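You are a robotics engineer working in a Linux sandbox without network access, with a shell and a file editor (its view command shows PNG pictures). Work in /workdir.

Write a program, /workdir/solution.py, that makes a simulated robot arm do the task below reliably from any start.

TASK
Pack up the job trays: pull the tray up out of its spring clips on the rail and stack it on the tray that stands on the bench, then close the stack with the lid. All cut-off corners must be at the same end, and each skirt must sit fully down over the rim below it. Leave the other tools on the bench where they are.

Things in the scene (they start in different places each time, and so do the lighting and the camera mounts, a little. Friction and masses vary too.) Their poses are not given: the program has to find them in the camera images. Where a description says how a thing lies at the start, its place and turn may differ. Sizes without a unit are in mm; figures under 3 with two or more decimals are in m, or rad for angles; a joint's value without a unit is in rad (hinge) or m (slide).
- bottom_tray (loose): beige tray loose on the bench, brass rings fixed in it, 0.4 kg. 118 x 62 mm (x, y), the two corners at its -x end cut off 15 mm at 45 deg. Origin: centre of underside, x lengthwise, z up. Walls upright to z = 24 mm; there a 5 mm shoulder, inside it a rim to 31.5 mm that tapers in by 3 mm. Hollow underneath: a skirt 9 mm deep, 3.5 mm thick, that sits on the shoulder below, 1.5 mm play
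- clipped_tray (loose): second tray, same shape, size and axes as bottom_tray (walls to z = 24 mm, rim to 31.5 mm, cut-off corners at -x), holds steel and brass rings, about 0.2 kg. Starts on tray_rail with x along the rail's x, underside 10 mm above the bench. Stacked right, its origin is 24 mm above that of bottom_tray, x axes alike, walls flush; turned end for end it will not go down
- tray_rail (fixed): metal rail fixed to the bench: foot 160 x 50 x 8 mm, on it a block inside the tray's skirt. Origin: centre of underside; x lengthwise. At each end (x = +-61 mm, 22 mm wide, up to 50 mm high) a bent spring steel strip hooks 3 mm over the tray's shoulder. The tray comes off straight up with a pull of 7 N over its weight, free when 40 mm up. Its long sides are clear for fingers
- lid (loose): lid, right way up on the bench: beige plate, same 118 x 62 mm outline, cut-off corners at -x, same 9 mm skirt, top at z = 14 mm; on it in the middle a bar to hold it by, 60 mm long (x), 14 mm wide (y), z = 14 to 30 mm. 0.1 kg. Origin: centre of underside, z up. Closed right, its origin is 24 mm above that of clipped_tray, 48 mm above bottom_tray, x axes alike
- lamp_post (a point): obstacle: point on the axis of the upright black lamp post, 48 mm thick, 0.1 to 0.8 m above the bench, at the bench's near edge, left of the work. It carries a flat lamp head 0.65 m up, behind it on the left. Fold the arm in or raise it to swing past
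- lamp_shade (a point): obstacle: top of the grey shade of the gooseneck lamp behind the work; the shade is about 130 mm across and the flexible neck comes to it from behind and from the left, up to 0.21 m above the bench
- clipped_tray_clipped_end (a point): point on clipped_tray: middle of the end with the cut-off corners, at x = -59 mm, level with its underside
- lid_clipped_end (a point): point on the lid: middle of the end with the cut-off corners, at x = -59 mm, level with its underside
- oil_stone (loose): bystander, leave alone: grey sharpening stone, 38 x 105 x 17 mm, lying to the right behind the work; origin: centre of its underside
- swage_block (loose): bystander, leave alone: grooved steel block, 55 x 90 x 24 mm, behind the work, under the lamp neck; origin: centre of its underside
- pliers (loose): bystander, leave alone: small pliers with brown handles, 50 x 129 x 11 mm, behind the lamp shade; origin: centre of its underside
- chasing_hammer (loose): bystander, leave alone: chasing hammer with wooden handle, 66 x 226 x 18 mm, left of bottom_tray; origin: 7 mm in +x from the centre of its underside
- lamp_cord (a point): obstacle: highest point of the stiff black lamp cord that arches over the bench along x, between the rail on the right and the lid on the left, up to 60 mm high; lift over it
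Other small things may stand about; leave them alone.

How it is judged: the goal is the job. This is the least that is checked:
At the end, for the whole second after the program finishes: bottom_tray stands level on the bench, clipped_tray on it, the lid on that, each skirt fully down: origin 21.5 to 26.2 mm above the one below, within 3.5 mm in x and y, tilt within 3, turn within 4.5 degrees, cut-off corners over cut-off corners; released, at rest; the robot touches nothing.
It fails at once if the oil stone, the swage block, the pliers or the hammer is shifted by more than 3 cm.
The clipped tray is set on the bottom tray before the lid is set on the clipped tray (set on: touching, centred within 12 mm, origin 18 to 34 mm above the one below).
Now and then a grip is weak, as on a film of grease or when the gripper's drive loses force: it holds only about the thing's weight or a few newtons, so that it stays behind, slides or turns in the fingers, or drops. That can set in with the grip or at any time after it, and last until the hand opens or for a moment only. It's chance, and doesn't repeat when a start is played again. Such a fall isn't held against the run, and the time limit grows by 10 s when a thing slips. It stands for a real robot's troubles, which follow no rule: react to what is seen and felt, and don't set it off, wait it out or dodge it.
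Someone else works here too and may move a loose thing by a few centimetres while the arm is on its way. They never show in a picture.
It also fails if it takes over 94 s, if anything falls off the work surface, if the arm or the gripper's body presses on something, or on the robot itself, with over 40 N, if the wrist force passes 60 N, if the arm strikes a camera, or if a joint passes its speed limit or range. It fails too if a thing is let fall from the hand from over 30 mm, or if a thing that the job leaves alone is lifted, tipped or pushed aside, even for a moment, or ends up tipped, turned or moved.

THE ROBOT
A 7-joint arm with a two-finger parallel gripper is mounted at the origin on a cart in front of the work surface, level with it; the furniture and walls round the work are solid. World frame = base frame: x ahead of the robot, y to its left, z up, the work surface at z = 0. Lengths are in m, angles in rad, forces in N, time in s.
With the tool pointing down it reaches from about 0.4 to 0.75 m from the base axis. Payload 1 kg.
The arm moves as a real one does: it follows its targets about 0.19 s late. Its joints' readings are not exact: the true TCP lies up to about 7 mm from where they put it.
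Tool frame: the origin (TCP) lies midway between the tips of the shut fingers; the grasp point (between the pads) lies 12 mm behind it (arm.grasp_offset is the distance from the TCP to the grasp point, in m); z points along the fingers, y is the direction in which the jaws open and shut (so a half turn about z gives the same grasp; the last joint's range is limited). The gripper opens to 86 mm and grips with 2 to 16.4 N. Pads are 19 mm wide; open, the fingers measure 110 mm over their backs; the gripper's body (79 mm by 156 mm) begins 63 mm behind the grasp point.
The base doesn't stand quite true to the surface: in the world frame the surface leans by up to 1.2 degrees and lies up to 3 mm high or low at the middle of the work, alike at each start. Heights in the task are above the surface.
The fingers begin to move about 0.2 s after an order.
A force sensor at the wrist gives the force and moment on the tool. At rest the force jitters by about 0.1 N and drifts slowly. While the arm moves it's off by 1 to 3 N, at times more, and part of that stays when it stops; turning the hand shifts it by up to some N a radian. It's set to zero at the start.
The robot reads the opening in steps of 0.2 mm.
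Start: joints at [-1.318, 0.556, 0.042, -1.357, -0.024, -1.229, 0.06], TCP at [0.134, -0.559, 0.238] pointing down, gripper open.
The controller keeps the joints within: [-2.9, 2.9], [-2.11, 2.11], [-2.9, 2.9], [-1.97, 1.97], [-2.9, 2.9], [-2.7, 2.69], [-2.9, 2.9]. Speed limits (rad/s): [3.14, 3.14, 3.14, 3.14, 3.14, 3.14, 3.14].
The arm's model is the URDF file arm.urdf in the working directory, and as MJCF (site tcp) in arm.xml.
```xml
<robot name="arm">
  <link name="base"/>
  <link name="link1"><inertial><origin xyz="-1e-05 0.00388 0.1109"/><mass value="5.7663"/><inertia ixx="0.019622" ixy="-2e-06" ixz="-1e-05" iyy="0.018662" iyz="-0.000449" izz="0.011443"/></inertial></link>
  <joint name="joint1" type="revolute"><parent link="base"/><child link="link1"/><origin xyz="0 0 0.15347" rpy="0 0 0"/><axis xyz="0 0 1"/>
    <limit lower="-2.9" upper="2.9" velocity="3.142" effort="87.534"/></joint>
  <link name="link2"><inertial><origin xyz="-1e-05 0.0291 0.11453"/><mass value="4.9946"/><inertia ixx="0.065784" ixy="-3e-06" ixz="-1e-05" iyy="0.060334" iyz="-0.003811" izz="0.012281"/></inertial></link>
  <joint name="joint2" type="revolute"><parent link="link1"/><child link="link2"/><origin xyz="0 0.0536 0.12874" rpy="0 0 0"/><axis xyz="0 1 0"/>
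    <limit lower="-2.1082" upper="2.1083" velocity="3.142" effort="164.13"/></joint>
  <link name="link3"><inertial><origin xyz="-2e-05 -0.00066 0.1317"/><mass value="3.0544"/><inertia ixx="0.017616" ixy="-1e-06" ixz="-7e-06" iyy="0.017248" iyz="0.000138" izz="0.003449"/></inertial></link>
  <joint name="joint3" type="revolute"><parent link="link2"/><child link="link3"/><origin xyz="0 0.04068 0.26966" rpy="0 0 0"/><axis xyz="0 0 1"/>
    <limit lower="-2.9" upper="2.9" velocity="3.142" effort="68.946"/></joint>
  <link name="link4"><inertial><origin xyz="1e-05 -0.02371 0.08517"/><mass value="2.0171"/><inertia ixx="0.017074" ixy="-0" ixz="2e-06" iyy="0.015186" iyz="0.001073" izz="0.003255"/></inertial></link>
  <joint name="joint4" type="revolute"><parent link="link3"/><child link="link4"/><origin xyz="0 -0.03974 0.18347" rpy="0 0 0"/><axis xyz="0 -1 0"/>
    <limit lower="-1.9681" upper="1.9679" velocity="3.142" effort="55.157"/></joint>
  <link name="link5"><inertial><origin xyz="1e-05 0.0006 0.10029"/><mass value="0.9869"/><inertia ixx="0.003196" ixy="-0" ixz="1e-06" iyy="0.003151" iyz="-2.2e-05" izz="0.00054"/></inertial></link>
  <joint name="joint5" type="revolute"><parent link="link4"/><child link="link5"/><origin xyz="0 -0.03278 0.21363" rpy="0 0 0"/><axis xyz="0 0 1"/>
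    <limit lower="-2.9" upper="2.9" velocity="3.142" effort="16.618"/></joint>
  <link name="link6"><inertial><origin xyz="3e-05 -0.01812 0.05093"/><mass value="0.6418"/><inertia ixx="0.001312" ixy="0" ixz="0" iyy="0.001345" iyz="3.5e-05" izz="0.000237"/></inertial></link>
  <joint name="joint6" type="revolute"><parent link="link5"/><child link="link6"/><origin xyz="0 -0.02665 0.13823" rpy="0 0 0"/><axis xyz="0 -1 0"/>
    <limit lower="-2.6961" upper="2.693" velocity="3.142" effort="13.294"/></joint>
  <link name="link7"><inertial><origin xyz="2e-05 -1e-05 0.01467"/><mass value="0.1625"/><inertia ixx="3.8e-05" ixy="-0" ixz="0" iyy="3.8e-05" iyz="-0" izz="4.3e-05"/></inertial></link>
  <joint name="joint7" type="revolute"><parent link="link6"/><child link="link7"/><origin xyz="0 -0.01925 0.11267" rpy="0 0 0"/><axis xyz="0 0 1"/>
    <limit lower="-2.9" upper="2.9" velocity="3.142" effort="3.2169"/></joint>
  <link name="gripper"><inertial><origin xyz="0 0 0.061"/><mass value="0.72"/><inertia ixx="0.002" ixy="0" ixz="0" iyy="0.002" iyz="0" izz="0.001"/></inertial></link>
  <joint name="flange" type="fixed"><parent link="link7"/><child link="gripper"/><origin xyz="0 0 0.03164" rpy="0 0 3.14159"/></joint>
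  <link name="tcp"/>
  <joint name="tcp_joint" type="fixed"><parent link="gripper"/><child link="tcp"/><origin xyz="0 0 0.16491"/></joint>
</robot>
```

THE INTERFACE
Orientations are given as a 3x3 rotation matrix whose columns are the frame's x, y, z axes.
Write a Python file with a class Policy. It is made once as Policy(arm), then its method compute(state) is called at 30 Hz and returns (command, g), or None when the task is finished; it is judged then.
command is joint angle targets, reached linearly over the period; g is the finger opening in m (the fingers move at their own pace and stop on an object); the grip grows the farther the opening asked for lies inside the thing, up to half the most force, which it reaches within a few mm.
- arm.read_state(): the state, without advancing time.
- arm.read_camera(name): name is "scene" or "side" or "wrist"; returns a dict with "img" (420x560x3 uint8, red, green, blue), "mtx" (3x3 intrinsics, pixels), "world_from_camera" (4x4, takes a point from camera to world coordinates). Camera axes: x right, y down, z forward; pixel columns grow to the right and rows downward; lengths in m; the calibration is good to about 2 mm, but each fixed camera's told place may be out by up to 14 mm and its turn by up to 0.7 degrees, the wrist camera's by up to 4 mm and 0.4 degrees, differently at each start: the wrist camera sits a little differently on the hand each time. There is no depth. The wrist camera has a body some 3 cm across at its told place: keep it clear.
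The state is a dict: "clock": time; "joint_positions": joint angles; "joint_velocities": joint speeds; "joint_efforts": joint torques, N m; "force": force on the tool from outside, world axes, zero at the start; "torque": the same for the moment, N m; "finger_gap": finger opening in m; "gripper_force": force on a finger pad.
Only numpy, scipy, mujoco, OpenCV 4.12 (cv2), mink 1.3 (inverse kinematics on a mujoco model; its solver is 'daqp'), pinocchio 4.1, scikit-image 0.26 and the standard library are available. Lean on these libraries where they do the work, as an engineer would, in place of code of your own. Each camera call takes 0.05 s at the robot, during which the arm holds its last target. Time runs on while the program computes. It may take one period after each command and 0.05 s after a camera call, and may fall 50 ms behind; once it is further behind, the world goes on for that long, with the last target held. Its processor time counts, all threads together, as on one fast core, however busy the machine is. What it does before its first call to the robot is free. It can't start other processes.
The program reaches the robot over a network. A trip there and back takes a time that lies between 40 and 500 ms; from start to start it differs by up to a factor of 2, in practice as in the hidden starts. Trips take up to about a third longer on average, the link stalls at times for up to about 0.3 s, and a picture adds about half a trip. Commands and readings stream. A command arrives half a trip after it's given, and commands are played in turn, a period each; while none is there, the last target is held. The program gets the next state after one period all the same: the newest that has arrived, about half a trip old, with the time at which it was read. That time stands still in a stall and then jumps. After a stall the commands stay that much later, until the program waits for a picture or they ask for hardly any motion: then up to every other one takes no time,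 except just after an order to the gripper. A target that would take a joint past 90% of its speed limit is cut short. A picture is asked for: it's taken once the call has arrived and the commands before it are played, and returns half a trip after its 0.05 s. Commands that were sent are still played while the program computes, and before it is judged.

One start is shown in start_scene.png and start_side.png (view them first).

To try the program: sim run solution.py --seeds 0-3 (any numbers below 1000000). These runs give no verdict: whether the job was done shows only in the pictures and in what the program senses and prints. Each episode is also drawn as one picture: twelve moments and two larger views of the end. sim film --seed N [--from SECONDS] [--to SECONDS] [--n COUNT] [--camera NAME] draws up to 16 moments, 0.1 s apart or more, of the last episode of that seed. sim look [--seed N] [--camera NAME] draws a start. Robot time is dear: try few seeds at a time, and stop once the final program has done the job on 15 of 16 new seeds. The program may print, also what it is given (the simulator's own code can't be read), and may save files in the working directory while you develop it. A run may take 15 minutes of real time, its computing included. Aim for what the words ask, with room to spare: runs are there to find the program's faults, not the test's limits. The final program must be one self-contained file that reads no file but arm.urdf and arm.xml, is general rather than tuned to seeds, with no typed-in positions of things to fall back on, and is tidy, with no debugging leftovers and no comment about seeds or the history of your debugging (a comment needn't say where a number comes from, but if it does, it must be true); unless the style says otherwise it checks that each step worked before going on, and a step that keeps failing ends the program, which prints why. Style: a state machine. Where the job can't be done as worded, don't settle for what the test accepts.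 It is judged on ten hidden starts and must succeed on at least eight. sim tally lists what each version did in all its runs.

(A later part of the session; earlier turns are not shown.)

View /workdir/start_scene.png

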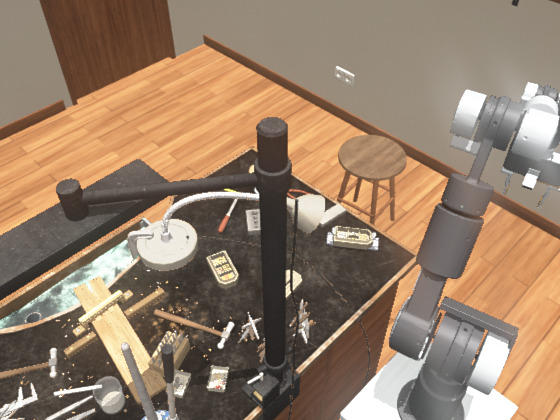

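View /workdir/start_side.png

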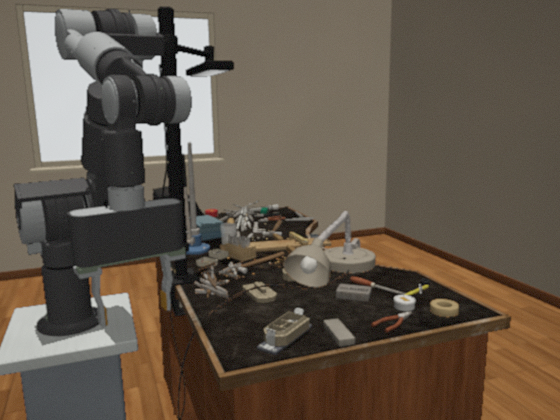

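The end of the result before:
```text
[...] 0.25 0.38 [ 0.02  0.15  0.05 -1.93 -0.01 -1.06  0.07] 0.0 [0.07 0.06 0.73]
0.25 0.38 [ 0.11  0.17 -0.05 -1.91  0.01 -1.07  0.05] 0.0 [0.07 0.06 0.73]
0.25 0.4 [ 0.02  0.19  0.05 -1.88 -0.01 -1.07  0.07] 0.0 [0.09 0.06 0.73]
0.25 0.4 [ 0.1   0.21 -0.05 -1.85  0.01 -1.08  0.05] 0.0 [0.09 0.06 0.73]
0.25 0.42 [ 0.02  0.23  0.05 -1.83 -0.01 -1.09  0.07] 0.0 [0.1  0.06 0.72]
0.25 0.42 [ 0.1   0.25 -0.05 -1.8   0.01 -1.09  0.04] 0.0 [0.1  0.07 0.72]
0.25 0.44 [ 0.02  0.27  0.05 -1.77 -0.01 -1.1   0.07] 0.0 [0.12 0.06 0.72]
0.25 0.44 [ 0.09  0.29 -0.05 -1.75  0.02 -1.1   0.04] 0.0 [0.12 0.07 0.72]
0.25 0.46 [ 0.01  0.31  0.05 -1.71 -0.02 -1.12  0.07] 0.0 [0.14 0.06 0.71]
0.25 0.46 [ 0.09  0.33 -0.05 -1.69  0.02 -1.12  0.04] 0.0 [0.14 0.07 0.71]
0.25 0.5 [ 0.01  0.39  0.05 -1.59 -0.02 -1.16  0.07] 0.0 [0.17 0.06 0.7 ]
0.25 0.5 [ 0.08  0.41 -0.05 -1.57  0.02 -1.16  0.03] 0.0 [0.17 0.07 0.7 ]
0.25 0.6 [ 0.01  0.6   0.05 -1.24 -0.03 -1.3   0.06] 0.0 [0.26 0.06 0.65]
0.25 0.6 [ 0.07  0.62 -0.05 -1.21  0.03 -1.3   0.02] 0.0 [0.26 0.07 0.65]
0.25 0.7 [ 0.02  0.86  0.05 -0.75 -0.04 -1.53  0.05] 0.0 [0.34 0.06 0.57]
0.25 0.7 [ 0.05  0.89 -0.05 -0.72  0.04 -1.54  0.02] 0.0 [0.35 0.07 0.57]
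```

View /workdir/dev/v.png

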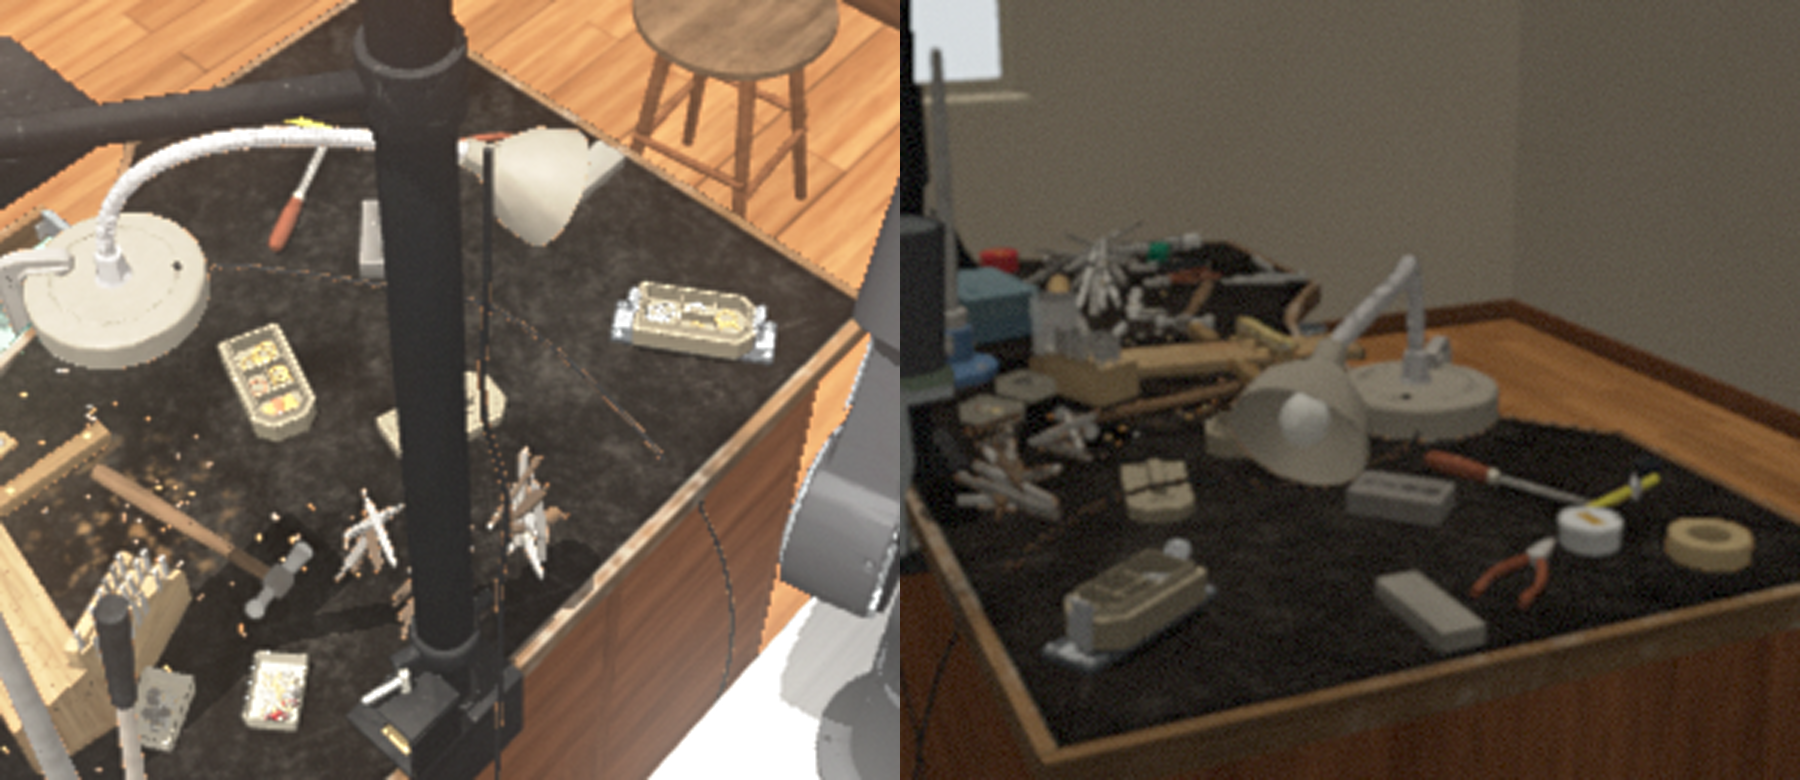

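```bash
cd /workdir; cat > dev/probe1.py <<'E'
import numpy as np, pickle, time, mujoco, os
from scipy.optimize import least_squares
m=mujoco.MjModel.from_xml_path('arm.xml');D=mujoco.MjData(m);lo,hi=m.jnt_range.T
def fk(q):
    D.qpos[:]=q;mujoco.mj_kinematics(m,D);return D.site_xpos[0].copy(),D.site_xmat[0].reshape(3,3).copy()
def ik(p0,yaw,q0):
    c,s=np.cos(yaw),np.sin(yaw);R0=np.array([[c,s,0],[s,-c,0],[0,0,-1]])
    def f(q):
        p,R=fk(q);return np.r_[p-p0,.3*(R-R0).ravel(),1e-2*(q[2]-.15)]
    return least_squares(f,q0,bounds=(lo+.03,hi-.03)).x
q=np.array([-.6,.4,0,-1.6,0,-1.1,0]);Q=[]
for p,y in [((.42,-.25,.29),-.5),((.5,-.1,.32),-.2),((.55,.03,.29),0),((.5,.03,.27),-1.5)]:
    q=ik(p,y,q);Q.append(q)
class Policy:
    def __init__(s, arm): s.arm=arm; s.g=s.run()
    def compute(s, st):
        s.st=st; return next(s.g,None)
    def run(s):
        q=np.array(s.st['joint_positions']);out=[]
        fixed={c:s.arm.read_camera(c) for c in('scene','side')}
        for q1 in Q:
            n=int(30*max(1,np.abs(q1-q).max()*1.3))
            for i in range(n):
                t=(i+1)/n;yield q+(q1-q)*t**3*(10-15*t+6*t*t),.086
            q=q1
            for i in range(14): yield q,.086
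            c=s.arm.read_camera('wrist');c['st']=s.arm.read_state();c['q']=q;out.append(c)
            print((c['st']['joint_positions']-q).round(4),c['st']['force'].round(2))
        k=len([f for f in os.listdir('dev') if f.startswith('s1_')])
        pickle.dump((fixed,out),open(f'dev/s1_{k}_{os.getpid()}.pkl','wb'))
E
for s in 0 1 2 3 4 5; do sim run dev/probe1.py --seeds $s; done; ls dev
cat > dev/b.py <<'E'
import pickle,glob,cv2,numpy as np
F=[pickle.load(open(f,'rb')) for f in sorted(glob.glob('dev/s1_*'))]
for k in (0,1):
  cv2.imwrite(f'dev/v{k}.png',np.vstack([np.hstack([c['img'][:,:,::-1] for c in o[:3]]) for f,o in F[3*k:3*k+3]]))
E
python3 dev/b.py
```

View /workdir/dev/v0.png

View /workdir/dev/v1.png

```text
seed 0: ran (8.79 s)
  peaks (forces smoothed over 0.04 s; joint_speed as a share of its limit): {'wrist_N': 2.04, 'joint_speed': 0.45}
  printed:
    [-0.0018 -0.0004 -0.0007  0.0002  0.0003  0.0003  0.0002] [-3.55 -0.33 -0.52]
    [-0.0009 -0.0002  0.0013 -0.0004 -0.0001 -0.     -0.0001] [-4.52 -1.9  -0.34]
    [-0.0008 -0.0002 -0.0001 -0.     -0.0002 -0.0002 -0.    ] [-5.24 -2.4  -0.2 ]
    [ 0.0019  0.0002 -0.0003  0.0004 -0.0004 -0.     -0.    ] [ 0.95 -0.01 -0.5 ]
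seed 0 drawn, picture: /workdir/pics/film_2_0.png
1 run
seed 1: ran (8.96 s)
  peaks (forces smoothed over 0.04 s; joint_speed as a share of its limit): {'wrist_N': 2.06, 'joint_speed': 0.45}
  printed:
    [-0.0017 -0.0004 -0.0007  0.0002  0.0003  0.0002  0.0002] [1.4  2.36 0.07]
    [-0.0009 -0.0002  0.0013 -0.0004 -0.0001 -0.     -0.0001] [1.34 3.55 0.11]
    [-0.0008 -0.0002 -0.0001 -0.     -0.0002 -0.0002 -0.    ] [0.97 3.72 0.29]
    [ 0.0019  0.0002 -0.0003  0.0004 -0.0004  0.     -0.    ] [-0.48  0.11  0.09]
seed 1 drawn, picture: /workdir/pics/film_3_1.png
1 run
seed 2: ran (8.81 s)
  peaks (forces smoothed over 0.04 s; joint_speed as a share of its limit): {'wrist_N': 2.04, 'joint_speed': 0.45}
  printed:
    [-0.0018 -0.0004 -0.0008  0.0002  0.0003  0.0003  0.0002] [-0.25  0.5  -0.38]
    [-0.0009 -0.0002  0.0013 -0.0004 -0.0001  0.     -0.0001] [0.2  0.56 0.19]
    [-0.0008 -0.0002 -0.0001 -0.     -0.0002 -0.0002  0.    ] [0.19 1.07 0.25]
    [ 0.0019  0.0002 -0.0003  0.0004 -0.0003  0.     -0.    ] [-0.33 -0.05  0.22]
seed 2 drawn, picture: /workdir/pics/film_4_2.png
1 run
seed 3: ran (8.94 s)
  peaks (forces smoothed over 0.04 s; joint_speed as a share of its limit): {'wrist_N': 2.06, 'joint_speed': 0.45}; upsets: ['bottom_tray was moved 25 mm at 4.6 s']
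  printed:
    [-0.0017 -0.0004 -0.0007  0.0002  0.0003  0.0003  0.0002] [-0.97 -0.44 -0.38]
    [-0.0009 -0.0002  0.0013 -0.0004 -0.0001 -0.     -0.0001] [-1.21 -0.21 -0.64]
    [-0.0008 -0.0002 -0.0002 -0.     -0.0002 -0.0002 -0.    ] [-1.13 -0.14 -0.62]
    [ 0.0019  0.0002 -0.0003  0.0004 -0.0004 -0.     -0.    ] [ 0.03 -0.49 -0.58]
seed 3 drawn, picture: /workdir/pics/film_5_3.png
1 run
seed 4: ran (9.06 s)
  peaks (forces smoothed over 0.04 s; joint_speed as a share of its limit): {'wrist_N': 2.07, 'joint_speed': 0.45}
  printed:
    [-0.0017 -0.0004 -0.0007  0.0002  0.0003  0.0002  0.0002] [ 1.56 -0.81  0.03]
    [-0.0009 -0.0002  0.0014 -0.0004 -0.0001 -0.     -0.0001] [ 2.98 -0.77  0.22]
    [-0.0012 -0.0004 -0.0008 -0.     -0.0002 -0.0002 -0.0001] [ 3.04 -0.35 -0.4 ]
    [ 0.0018  0.0002 -0.0009  0.0004 -0.0004  0.     -0.    ] [ 0.22  0.74 -0.41]
seed 4 drawn, picture: /workdir/pics/film_6_4.png
1 run
seed 5: ran (8.81 s)
  peaks (forces smoothed over 0.04 s; joint_speed as a share of its limit): {'wrist_N': 2.04, 'joint_speed': 0.45}
  printed:
    [-0.0018 -0.0004 -0.0007  0.0002  0.0003  0.0002  0.0002] [-1.2  -1.61  0.06]
    [-0.0009 -0.0002  0.0013 -0.0004 -0.0001  0.     -0.0001] [-1.19 -1.74 -0.12]
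    [-0.001  -0.0002  0.0006 -0.     -0.0002 -0.0002 -0.    ] [-1.09 -2.01 -0.29]
    [ 0.0019  0.0002 -0.0005  0.0004 -0.0004  0.     -0.    ] [ 0.63 -0.14 -0.36]
seed 5 drawn, picture: /workdir/pics/film_7_5.png
1 run
a.py
p0.pkl
probe0.py
probe1.py
s1_0_1077.pkl
s1_1_1096.pkl
s1_2_1116.pkl
s1_3_1135.pkl
s1_4_1154.pkl
s1_5_1173.pkl
v.png
```

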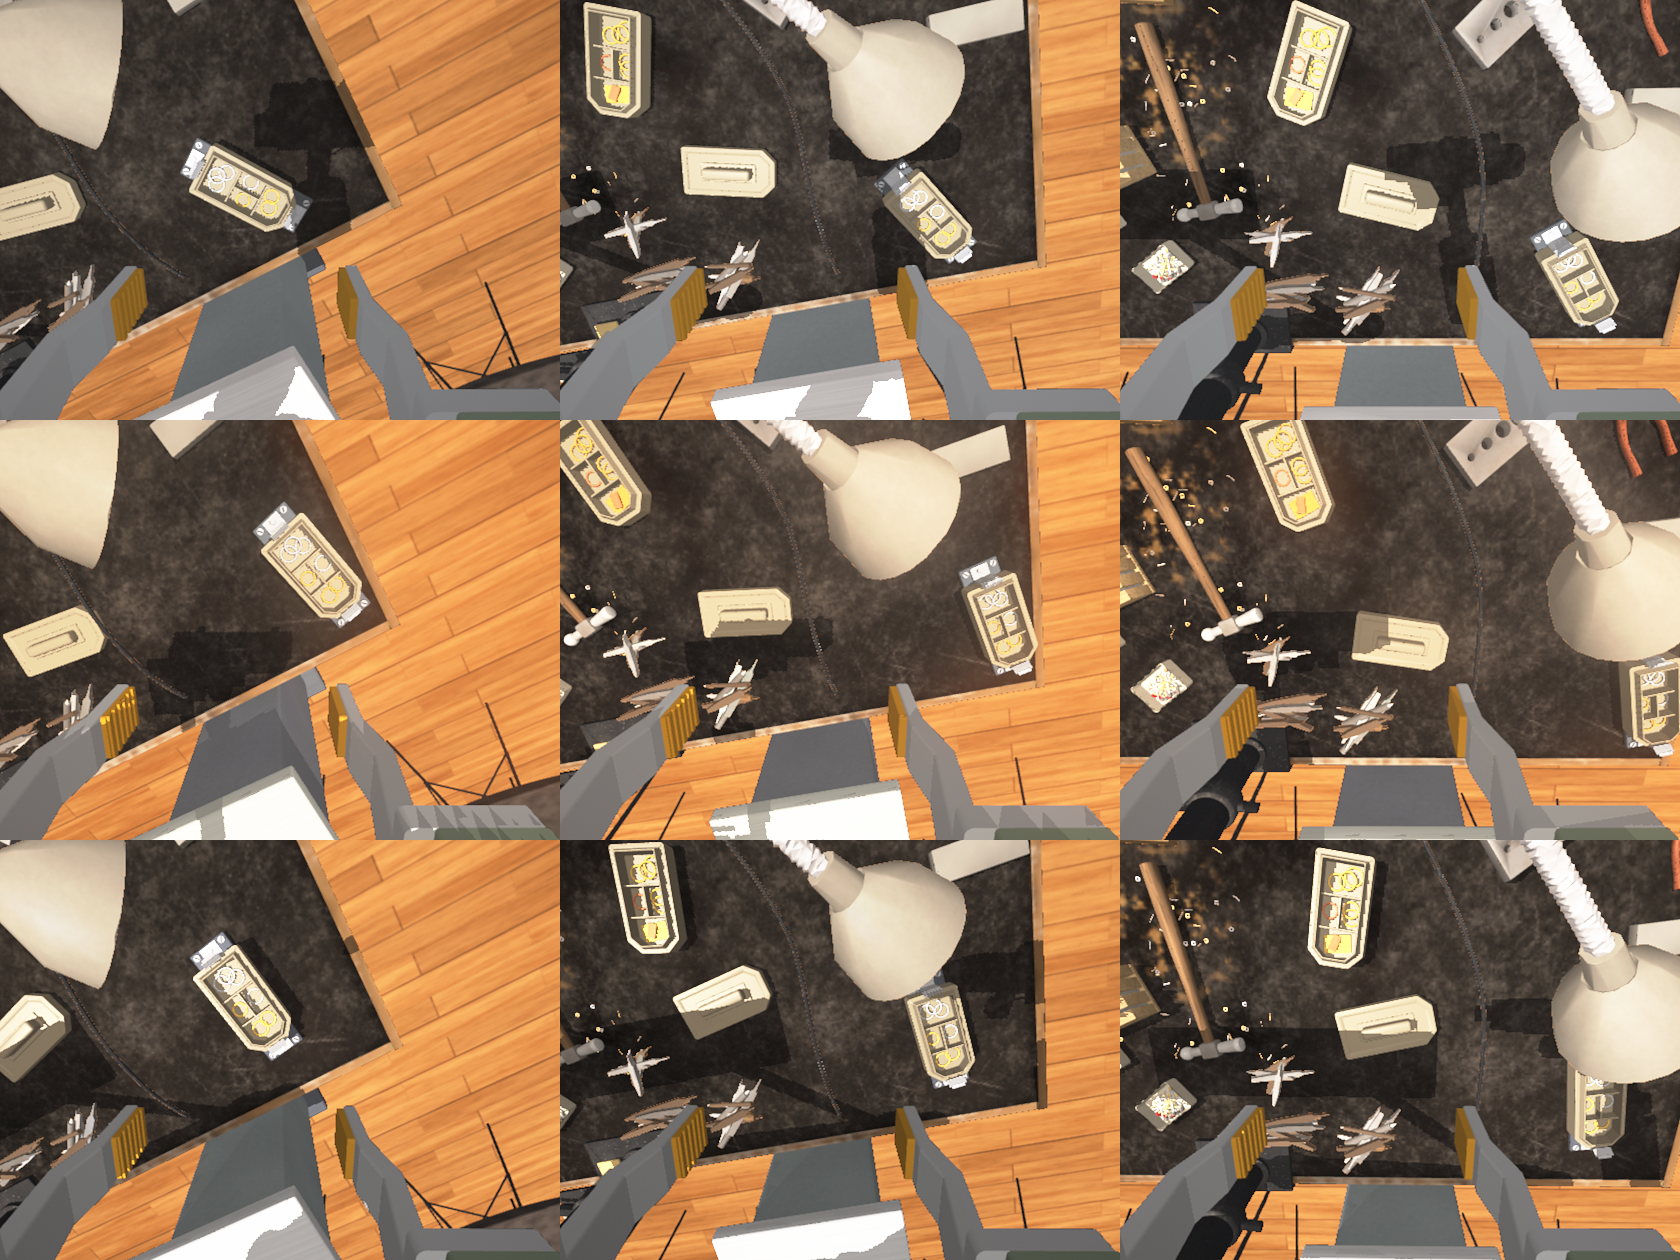

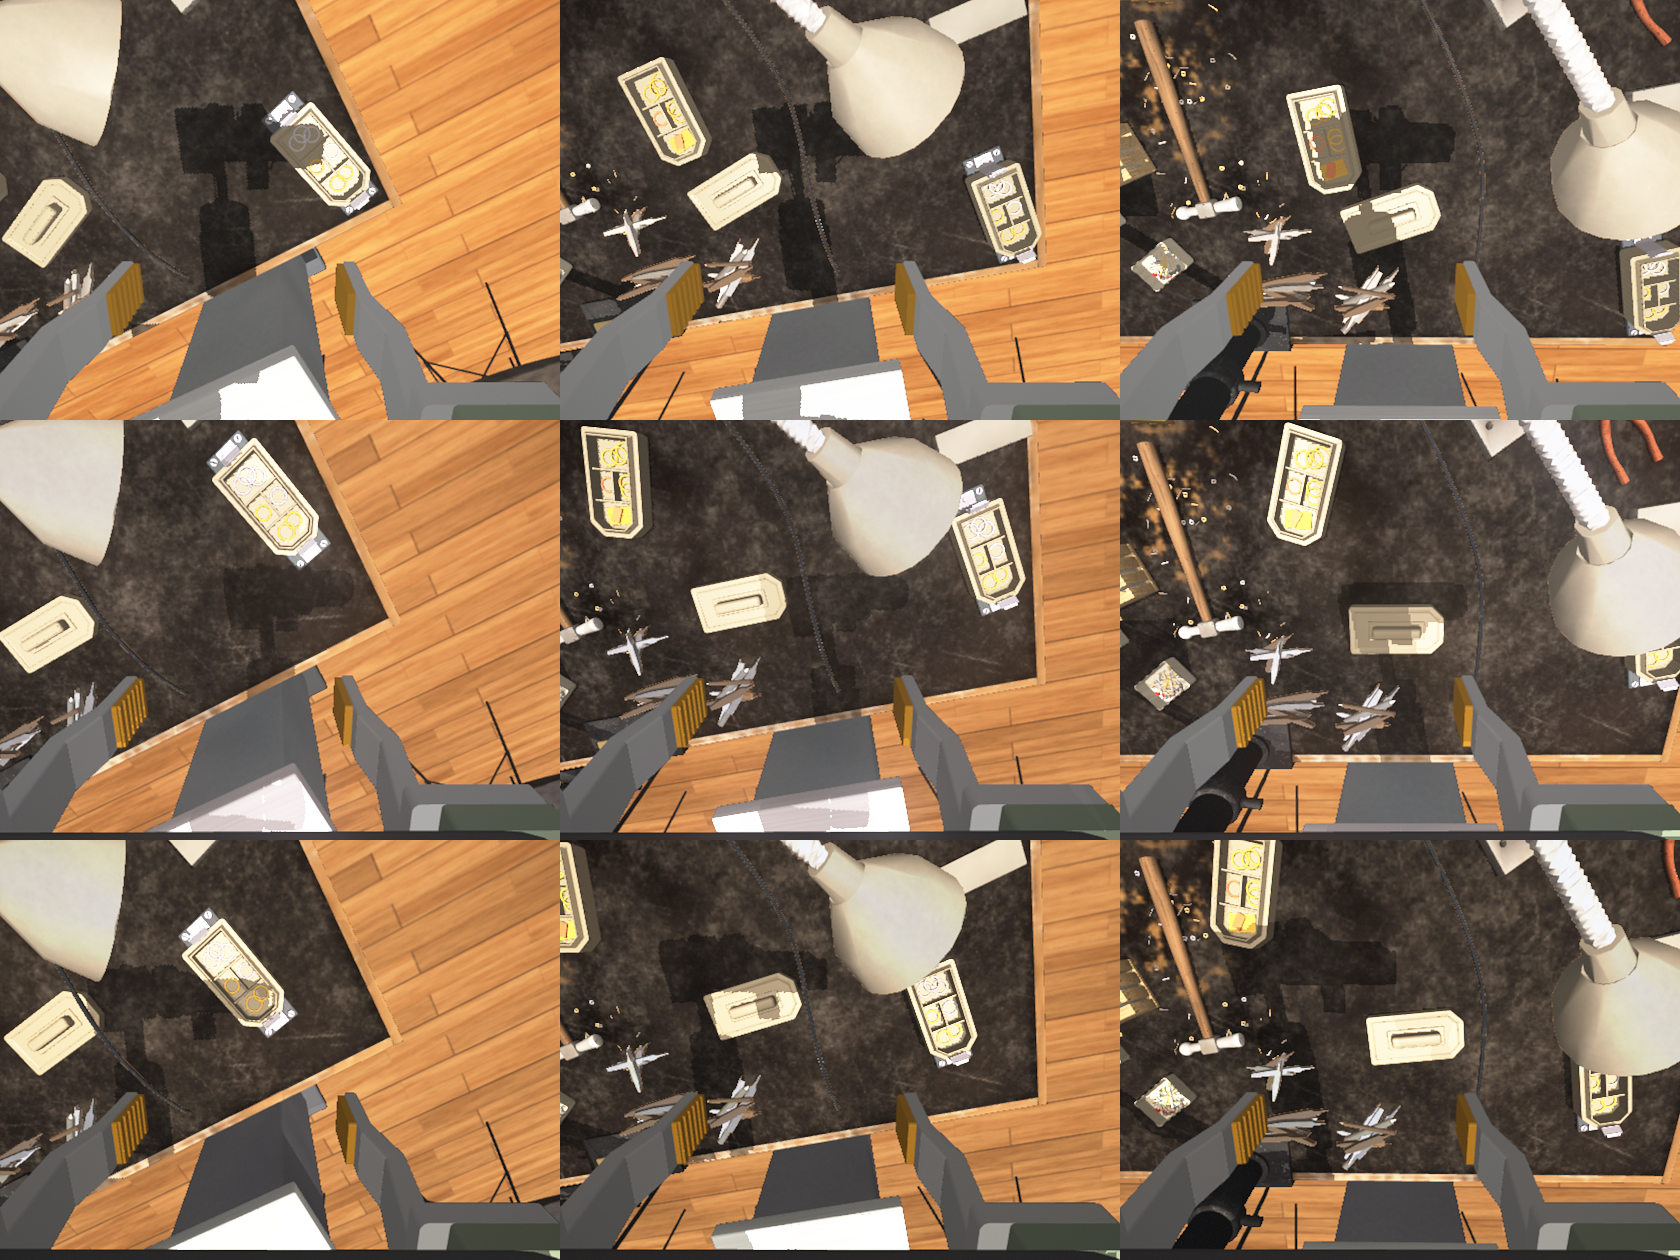

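```bash
cd /workdir; cat > dev/b.py <<'E'
import pickle,glob,cv2,numpy as np
np.set_printoptions(precision=4,suppress=True)
F=[pickle.load(open(f,'rb')) for f in sorted(glob.glob('dev/s1_*'))]
def crop(k,i,u,v,r=80): 
    im=cv2.copyMakeBorder(F[k][1][i]['img'][:,:,::-1],r,r,r,r,0)
    return cv2.resize(im[v:v+2*r,u:u+2*r],None,fx=4,fy=4,interpolation=cv2.INTER_NEAREST)
cv2.imwrite('dev/v0.png',np.vstack([np.hstack([crop(0,0,245,187),crop(3,0,322,155),crop(1,0,312,145)]),np.hstack([crop(3,2,203,140),crop(2,2,265,185),crop(0,2,190,65)])]))
big=lambda im:cv2.resize(im[:,:,::-1],None,fx=1.6,fy=1.6,interpolation=cv2.INTER_CUBIC)
f,o=F[4]
cv2.imwrite('dev/v1.png',np.vstack([np.hstack([big(f['scene']['img']),big(f['side']['img'])]),np.hstack([big(o[2]['img']),big(o[3]['img'])])]))
import mujoco
m=mujoco.MjModel.from_xml_path('arm.xml');D=mujoco.MjData(m)
for f,o in F:
  for c in o[::3]:
    D.qpos[:]=c['st']['joint_positions'];mujoco.mj_kinematics(m,D)
    T=np.eye(4);T[:3,:3]=D.site_xmat[0].reshape(3,3);T[:3,3]=D.site_xpos[0];X=np.linalg.inv(T)@c['world_from_camera'];print(X[:3,3],X[:3,2],X[0,0].round(4),c['mtx'][[0,0,1],[0,2,2]])
E
python3 dev/b.py
```

View /workdir/dev/v0.png

View /workdir/dev/v1.png

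```text
[ 0.0773  0.0181 -0.1453] [-0.2902 -0.0008  0.957 ] -0.0022 [357.9523 277.0074 207.8588]
[ 0.0775  0.0176 -0.1454] [-0.2898 -0.0005  0.9571] -0.0012 [357.9523 277.0074 207.8588]
[ 0.0773  0.0182 -0.1454] [-0.2901 -0.0009  0.957 ] -0.0024 [357.9523 277.0074 207.8588]
[ 0.0774  0.0176 -0.1454] [-0.2898 -0.0005  0.9571] -0.0012 [357.9523 277.0074 207.8588]
[ 0.0774  0.0181 -0.1453] [-0.2901 -0.0008  0.957 ] -0.0021 [357.9523 277.0074 207.8588]
[ 0.0775  0.0176 -0.1454] [-0.2898 -0.0005  0.9571] -0.0012 [357.9523 277.0074 207.8588]
[ 0.0773  0.0182 -0.1453] [-0.2901 -0.0009  0.957 ] -0.0023 [357.9523 277.0074 207.8588]
[ 0.0774  0.0176 -0.1454] [-0.2898 -0.0005  0.9571] -0.0012 [357.9523 277.0074 207.8588]
[ 0.0773  0.0182 -0.1453] [-0.2901 -0.0009  0.957 ] -0.0023 [357.9523 277.0074 207.8588]
[ 0.0775  0.0176 -0.1454] [-0.2898 -0.0005  0.9571] -0.0012 [357.9523 277.0074 207.8588]
[ 0.0774  0.0181 -0.1453] [-0.2901 -0.0008  0.957 ] -0.0022 [357.9523 277.0074 207.8588]
[ 0.0775  0.0176 -0.1454] [-0.2898 -0.0005  0.9571] -0.0012 [357.9523 277.0074 207.8588]
```

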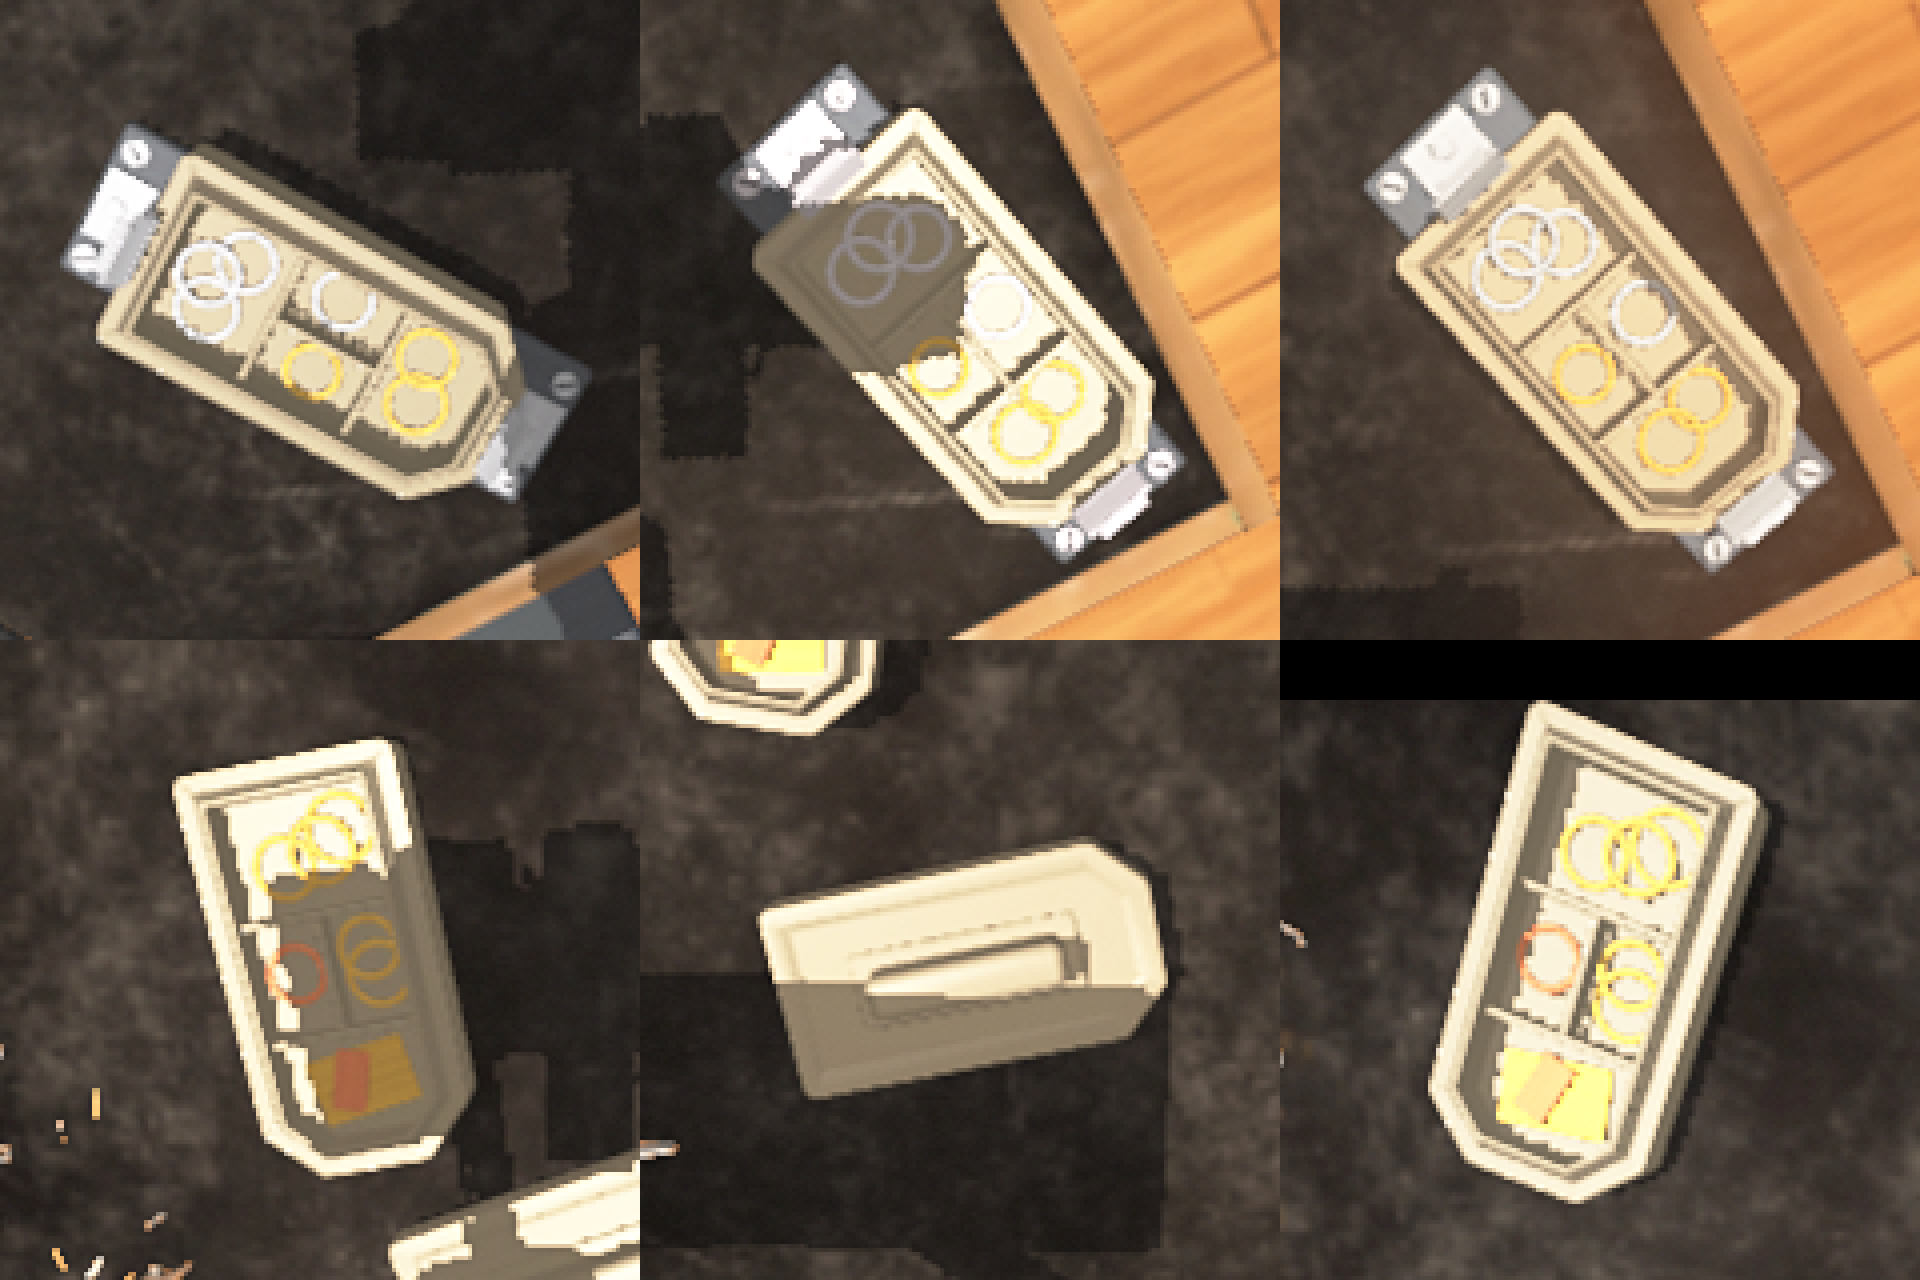

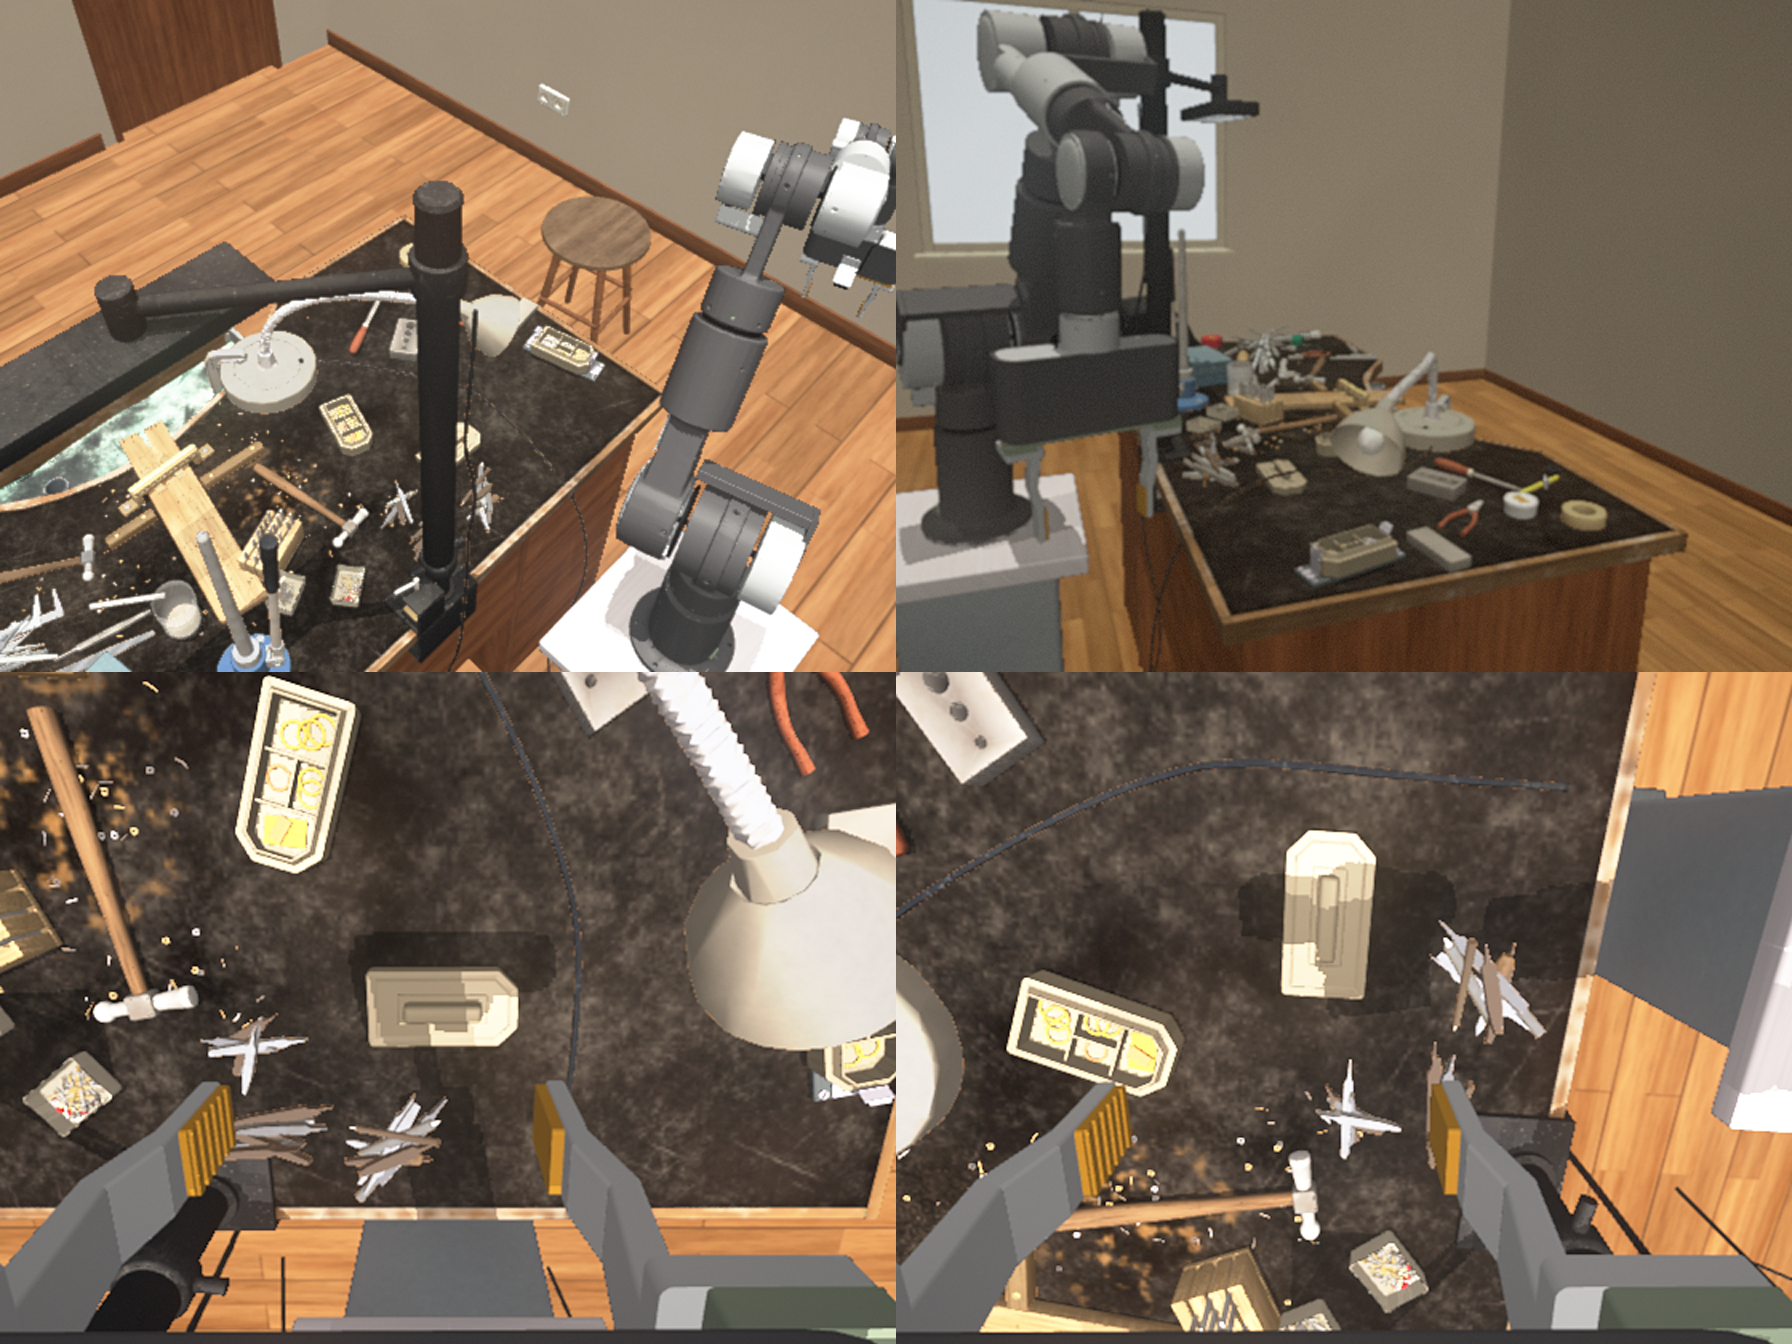

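```bash
cd /workdir; cat > dev/c.py <<'E'
import pickle,glob,cv2,numpy as np
np.set_printoptions(precision=3,suppress=True,linewidth=200)
F=[pickle.load(open(f,'rb')) for f in sorted(glob.glob('dev/s1_*'))]
f,o=F[4]
def ray(c,u,v):
    W=c['world_from_camera'];r=W[:3,:3]@np.linalg.solve(c['mtx'],[u,v,1]);return W[:3,3],r/np.linalg.norm(r)
def tri(*a):
    A=0;B=0
    for o,r in [ray(*x) for x in a]:
        P=np.eye(3)-np.outer(r,r);A=A+P;B=B+P@o
    x=np.linalg.solve(A,B);return x,np.linalg.norm(P@(x-o)).round(4)
k=1/1.6
print('post top',tri((f['scene'],438*k,195*k),(f['side'],(1152-896)*k,12*k)))
print('head',tri((f['scene'],115*k,287*k),(f['side'],(1219-896)*k,76*k)))
print('neck base',tri((f['scene'],266*k,345*k),(f['side'],(1432-896)*k,398*k)))
print('neck/shade',tri((o[2],765*k,(835-672)*k),(f['side'],(1392-896)*k,398*k)))
print('post base',tri((o[2],213*k,(1200-672)*k),(f['scene'],438*k,565*k)))
print('pile',tri((o[2],447*k,(1097-672)*k),(o[3],(1439-896)*k,(921-672)*k)))
def proj(c,P):
    W=c['world_from_camera'];p=(P-W[:3,3])@W[:3,:3]@c['mtx'].T;return p[:,:2]/p[:,2:]
G=np.mgrid[.42:.68:.004,-.3:-.08:.004,0:.24:.004].reshape(3,-1).T
keep=np.ones(len(G),bool)
for c,seed in [(F[1][1][0],(50,60)),(F[1][1][1],(330,80)),(F[3][1][1],(330,80)),(F[0][1][2],(500,180))]:
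    g=(c['img'].max(2)>130).astype('u1');n,l=cv2.connectedComponents(g);mk=l==l[seed[1],seed[0]]
    p=proj(c,G).round().astype(int);ins=(p[:,0]>=0)&(p[:,0]<560)&(p[:,1]>=0)&(p[:,1]<420)
    keep[ins]&=mk[p[ins,1],p[ins,0]]
poly=(np.array([(1332,440),(1340,420),(1360,409),(1380,405),(1388,392),(1399,398),(1397,415),(1405,440),(1404,466),(1390,475),(1362,472),(1340,458)])-[896,0])*k
mk=cv2.fillPoly(np.zeros((420,560),'u1'),[poly.round().astype('i4')],1);p=proj(f['side'],G).round().astype(int);keep&=mk[p[:,1],p[:,0]]>0
S=G[keep];np.save('dev/shade.npy',S)
for z in np.arange(0,.2,.012):
    s=S[abs(S[:,2]-z)<.001]
    if len(s):print(round(z,3),s.min(0)[:2],s.max(0)[:2],s[s[:,0].argmin()])
def feat(im):
    a=cv2.GaussianBlur(im.astype('f4'),(0,0),.8);return (2*a[...,1]-a[...,0]-a[...,2])/(a.sum(2)/3+10)
cv2.imwrite('dev/v0.png',np.vstack([np.hstack([np.clip(100+feat(F[k][1][i]['img'])*900,0,255) for k in ks]) for i,ks in((0,(0,1,3)),(2,(0,1,3)),(2,(2,4,5)))]))
E
python3 dev/c.py
```

View /workdir/dev/v0.png

```text
post top (array([0.308, 0.221, 0.798]), np.float64(0.0014))
head (array([0.488, 0.479, 0.724]), np.float64(0.0011))
neck base (array([0.86 , 0.13 , 0.081]), np.float64(0.0018))
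neck/shade (array([ 0.63 , -0.131,  0.178]), np.float64(0.0051))
post base (array([0.332, 0.199, 0.028]), np.float64(0.0051))
pile (array([ 0.411,  0.009, -0.007]), np.float64(0.0009))
0.036 [ 0.672 -0.096] [ 0.68  -0.092] [ 0.672 -0.096  0.036]
0.048 [ 0.676 -0.1  ] [ 0.68  -0.092] [ 0.676 -0.096  0.048]
0.06 [ 0.616 -0.172] [ 0.68  -0.088] [ 0.616 -0.172  0.06 ]
0.072 [ 0.564 -0.196] [ 0.68  -0.084] [ 0.564 -0.164  0.072]
0.084 [ 0.548 -0.212] [ 0.68  -0.084] [ 0.548 -0.156  0.084]
0.096 [ 0.536 -0.22 ] [ 0.68  -0.084] [ 0.536 -0.148  0.096]
0.108 [ 0.532 -0.252] [ 0.676 -0.084] [ 0.532 -0.152  0.108]
0.12 [ 0.524 -0.256] [ 0.672 -0.084] [ 0.524 -0.148  0.12 ]
0.132 [ 0.524 -0.252] [ 0.66  -0.112] [ 0.524 -0.156  0.132]
0.144 [ 0.524 -0.252] [ 0.656 -0.112] [ 0.524 -0.164  0.144]
0.156 [ 0.524 -0.252] [ 0.664 -0.1  ] [ 0.524 -0.172  0.156]
0.168 [ 0.524 -0.24 ] [ 0.66  -0.096] [ 0.524 -0.18   0.168]
0.18 [ 0.532 -0.236] [ 0.644 -0.108] [ 0.532 -0.196  0.18 ]
0.192 [ 0.548 -0.228] [ 0.624 -0.14 ] [ 0.548 -0.208  0.192]
[ WARN:0@0.372] global loadsave.cpp:1063 imwrite_ Unsupported depth image for selected encoder is fallbacked to CV_8U.
```

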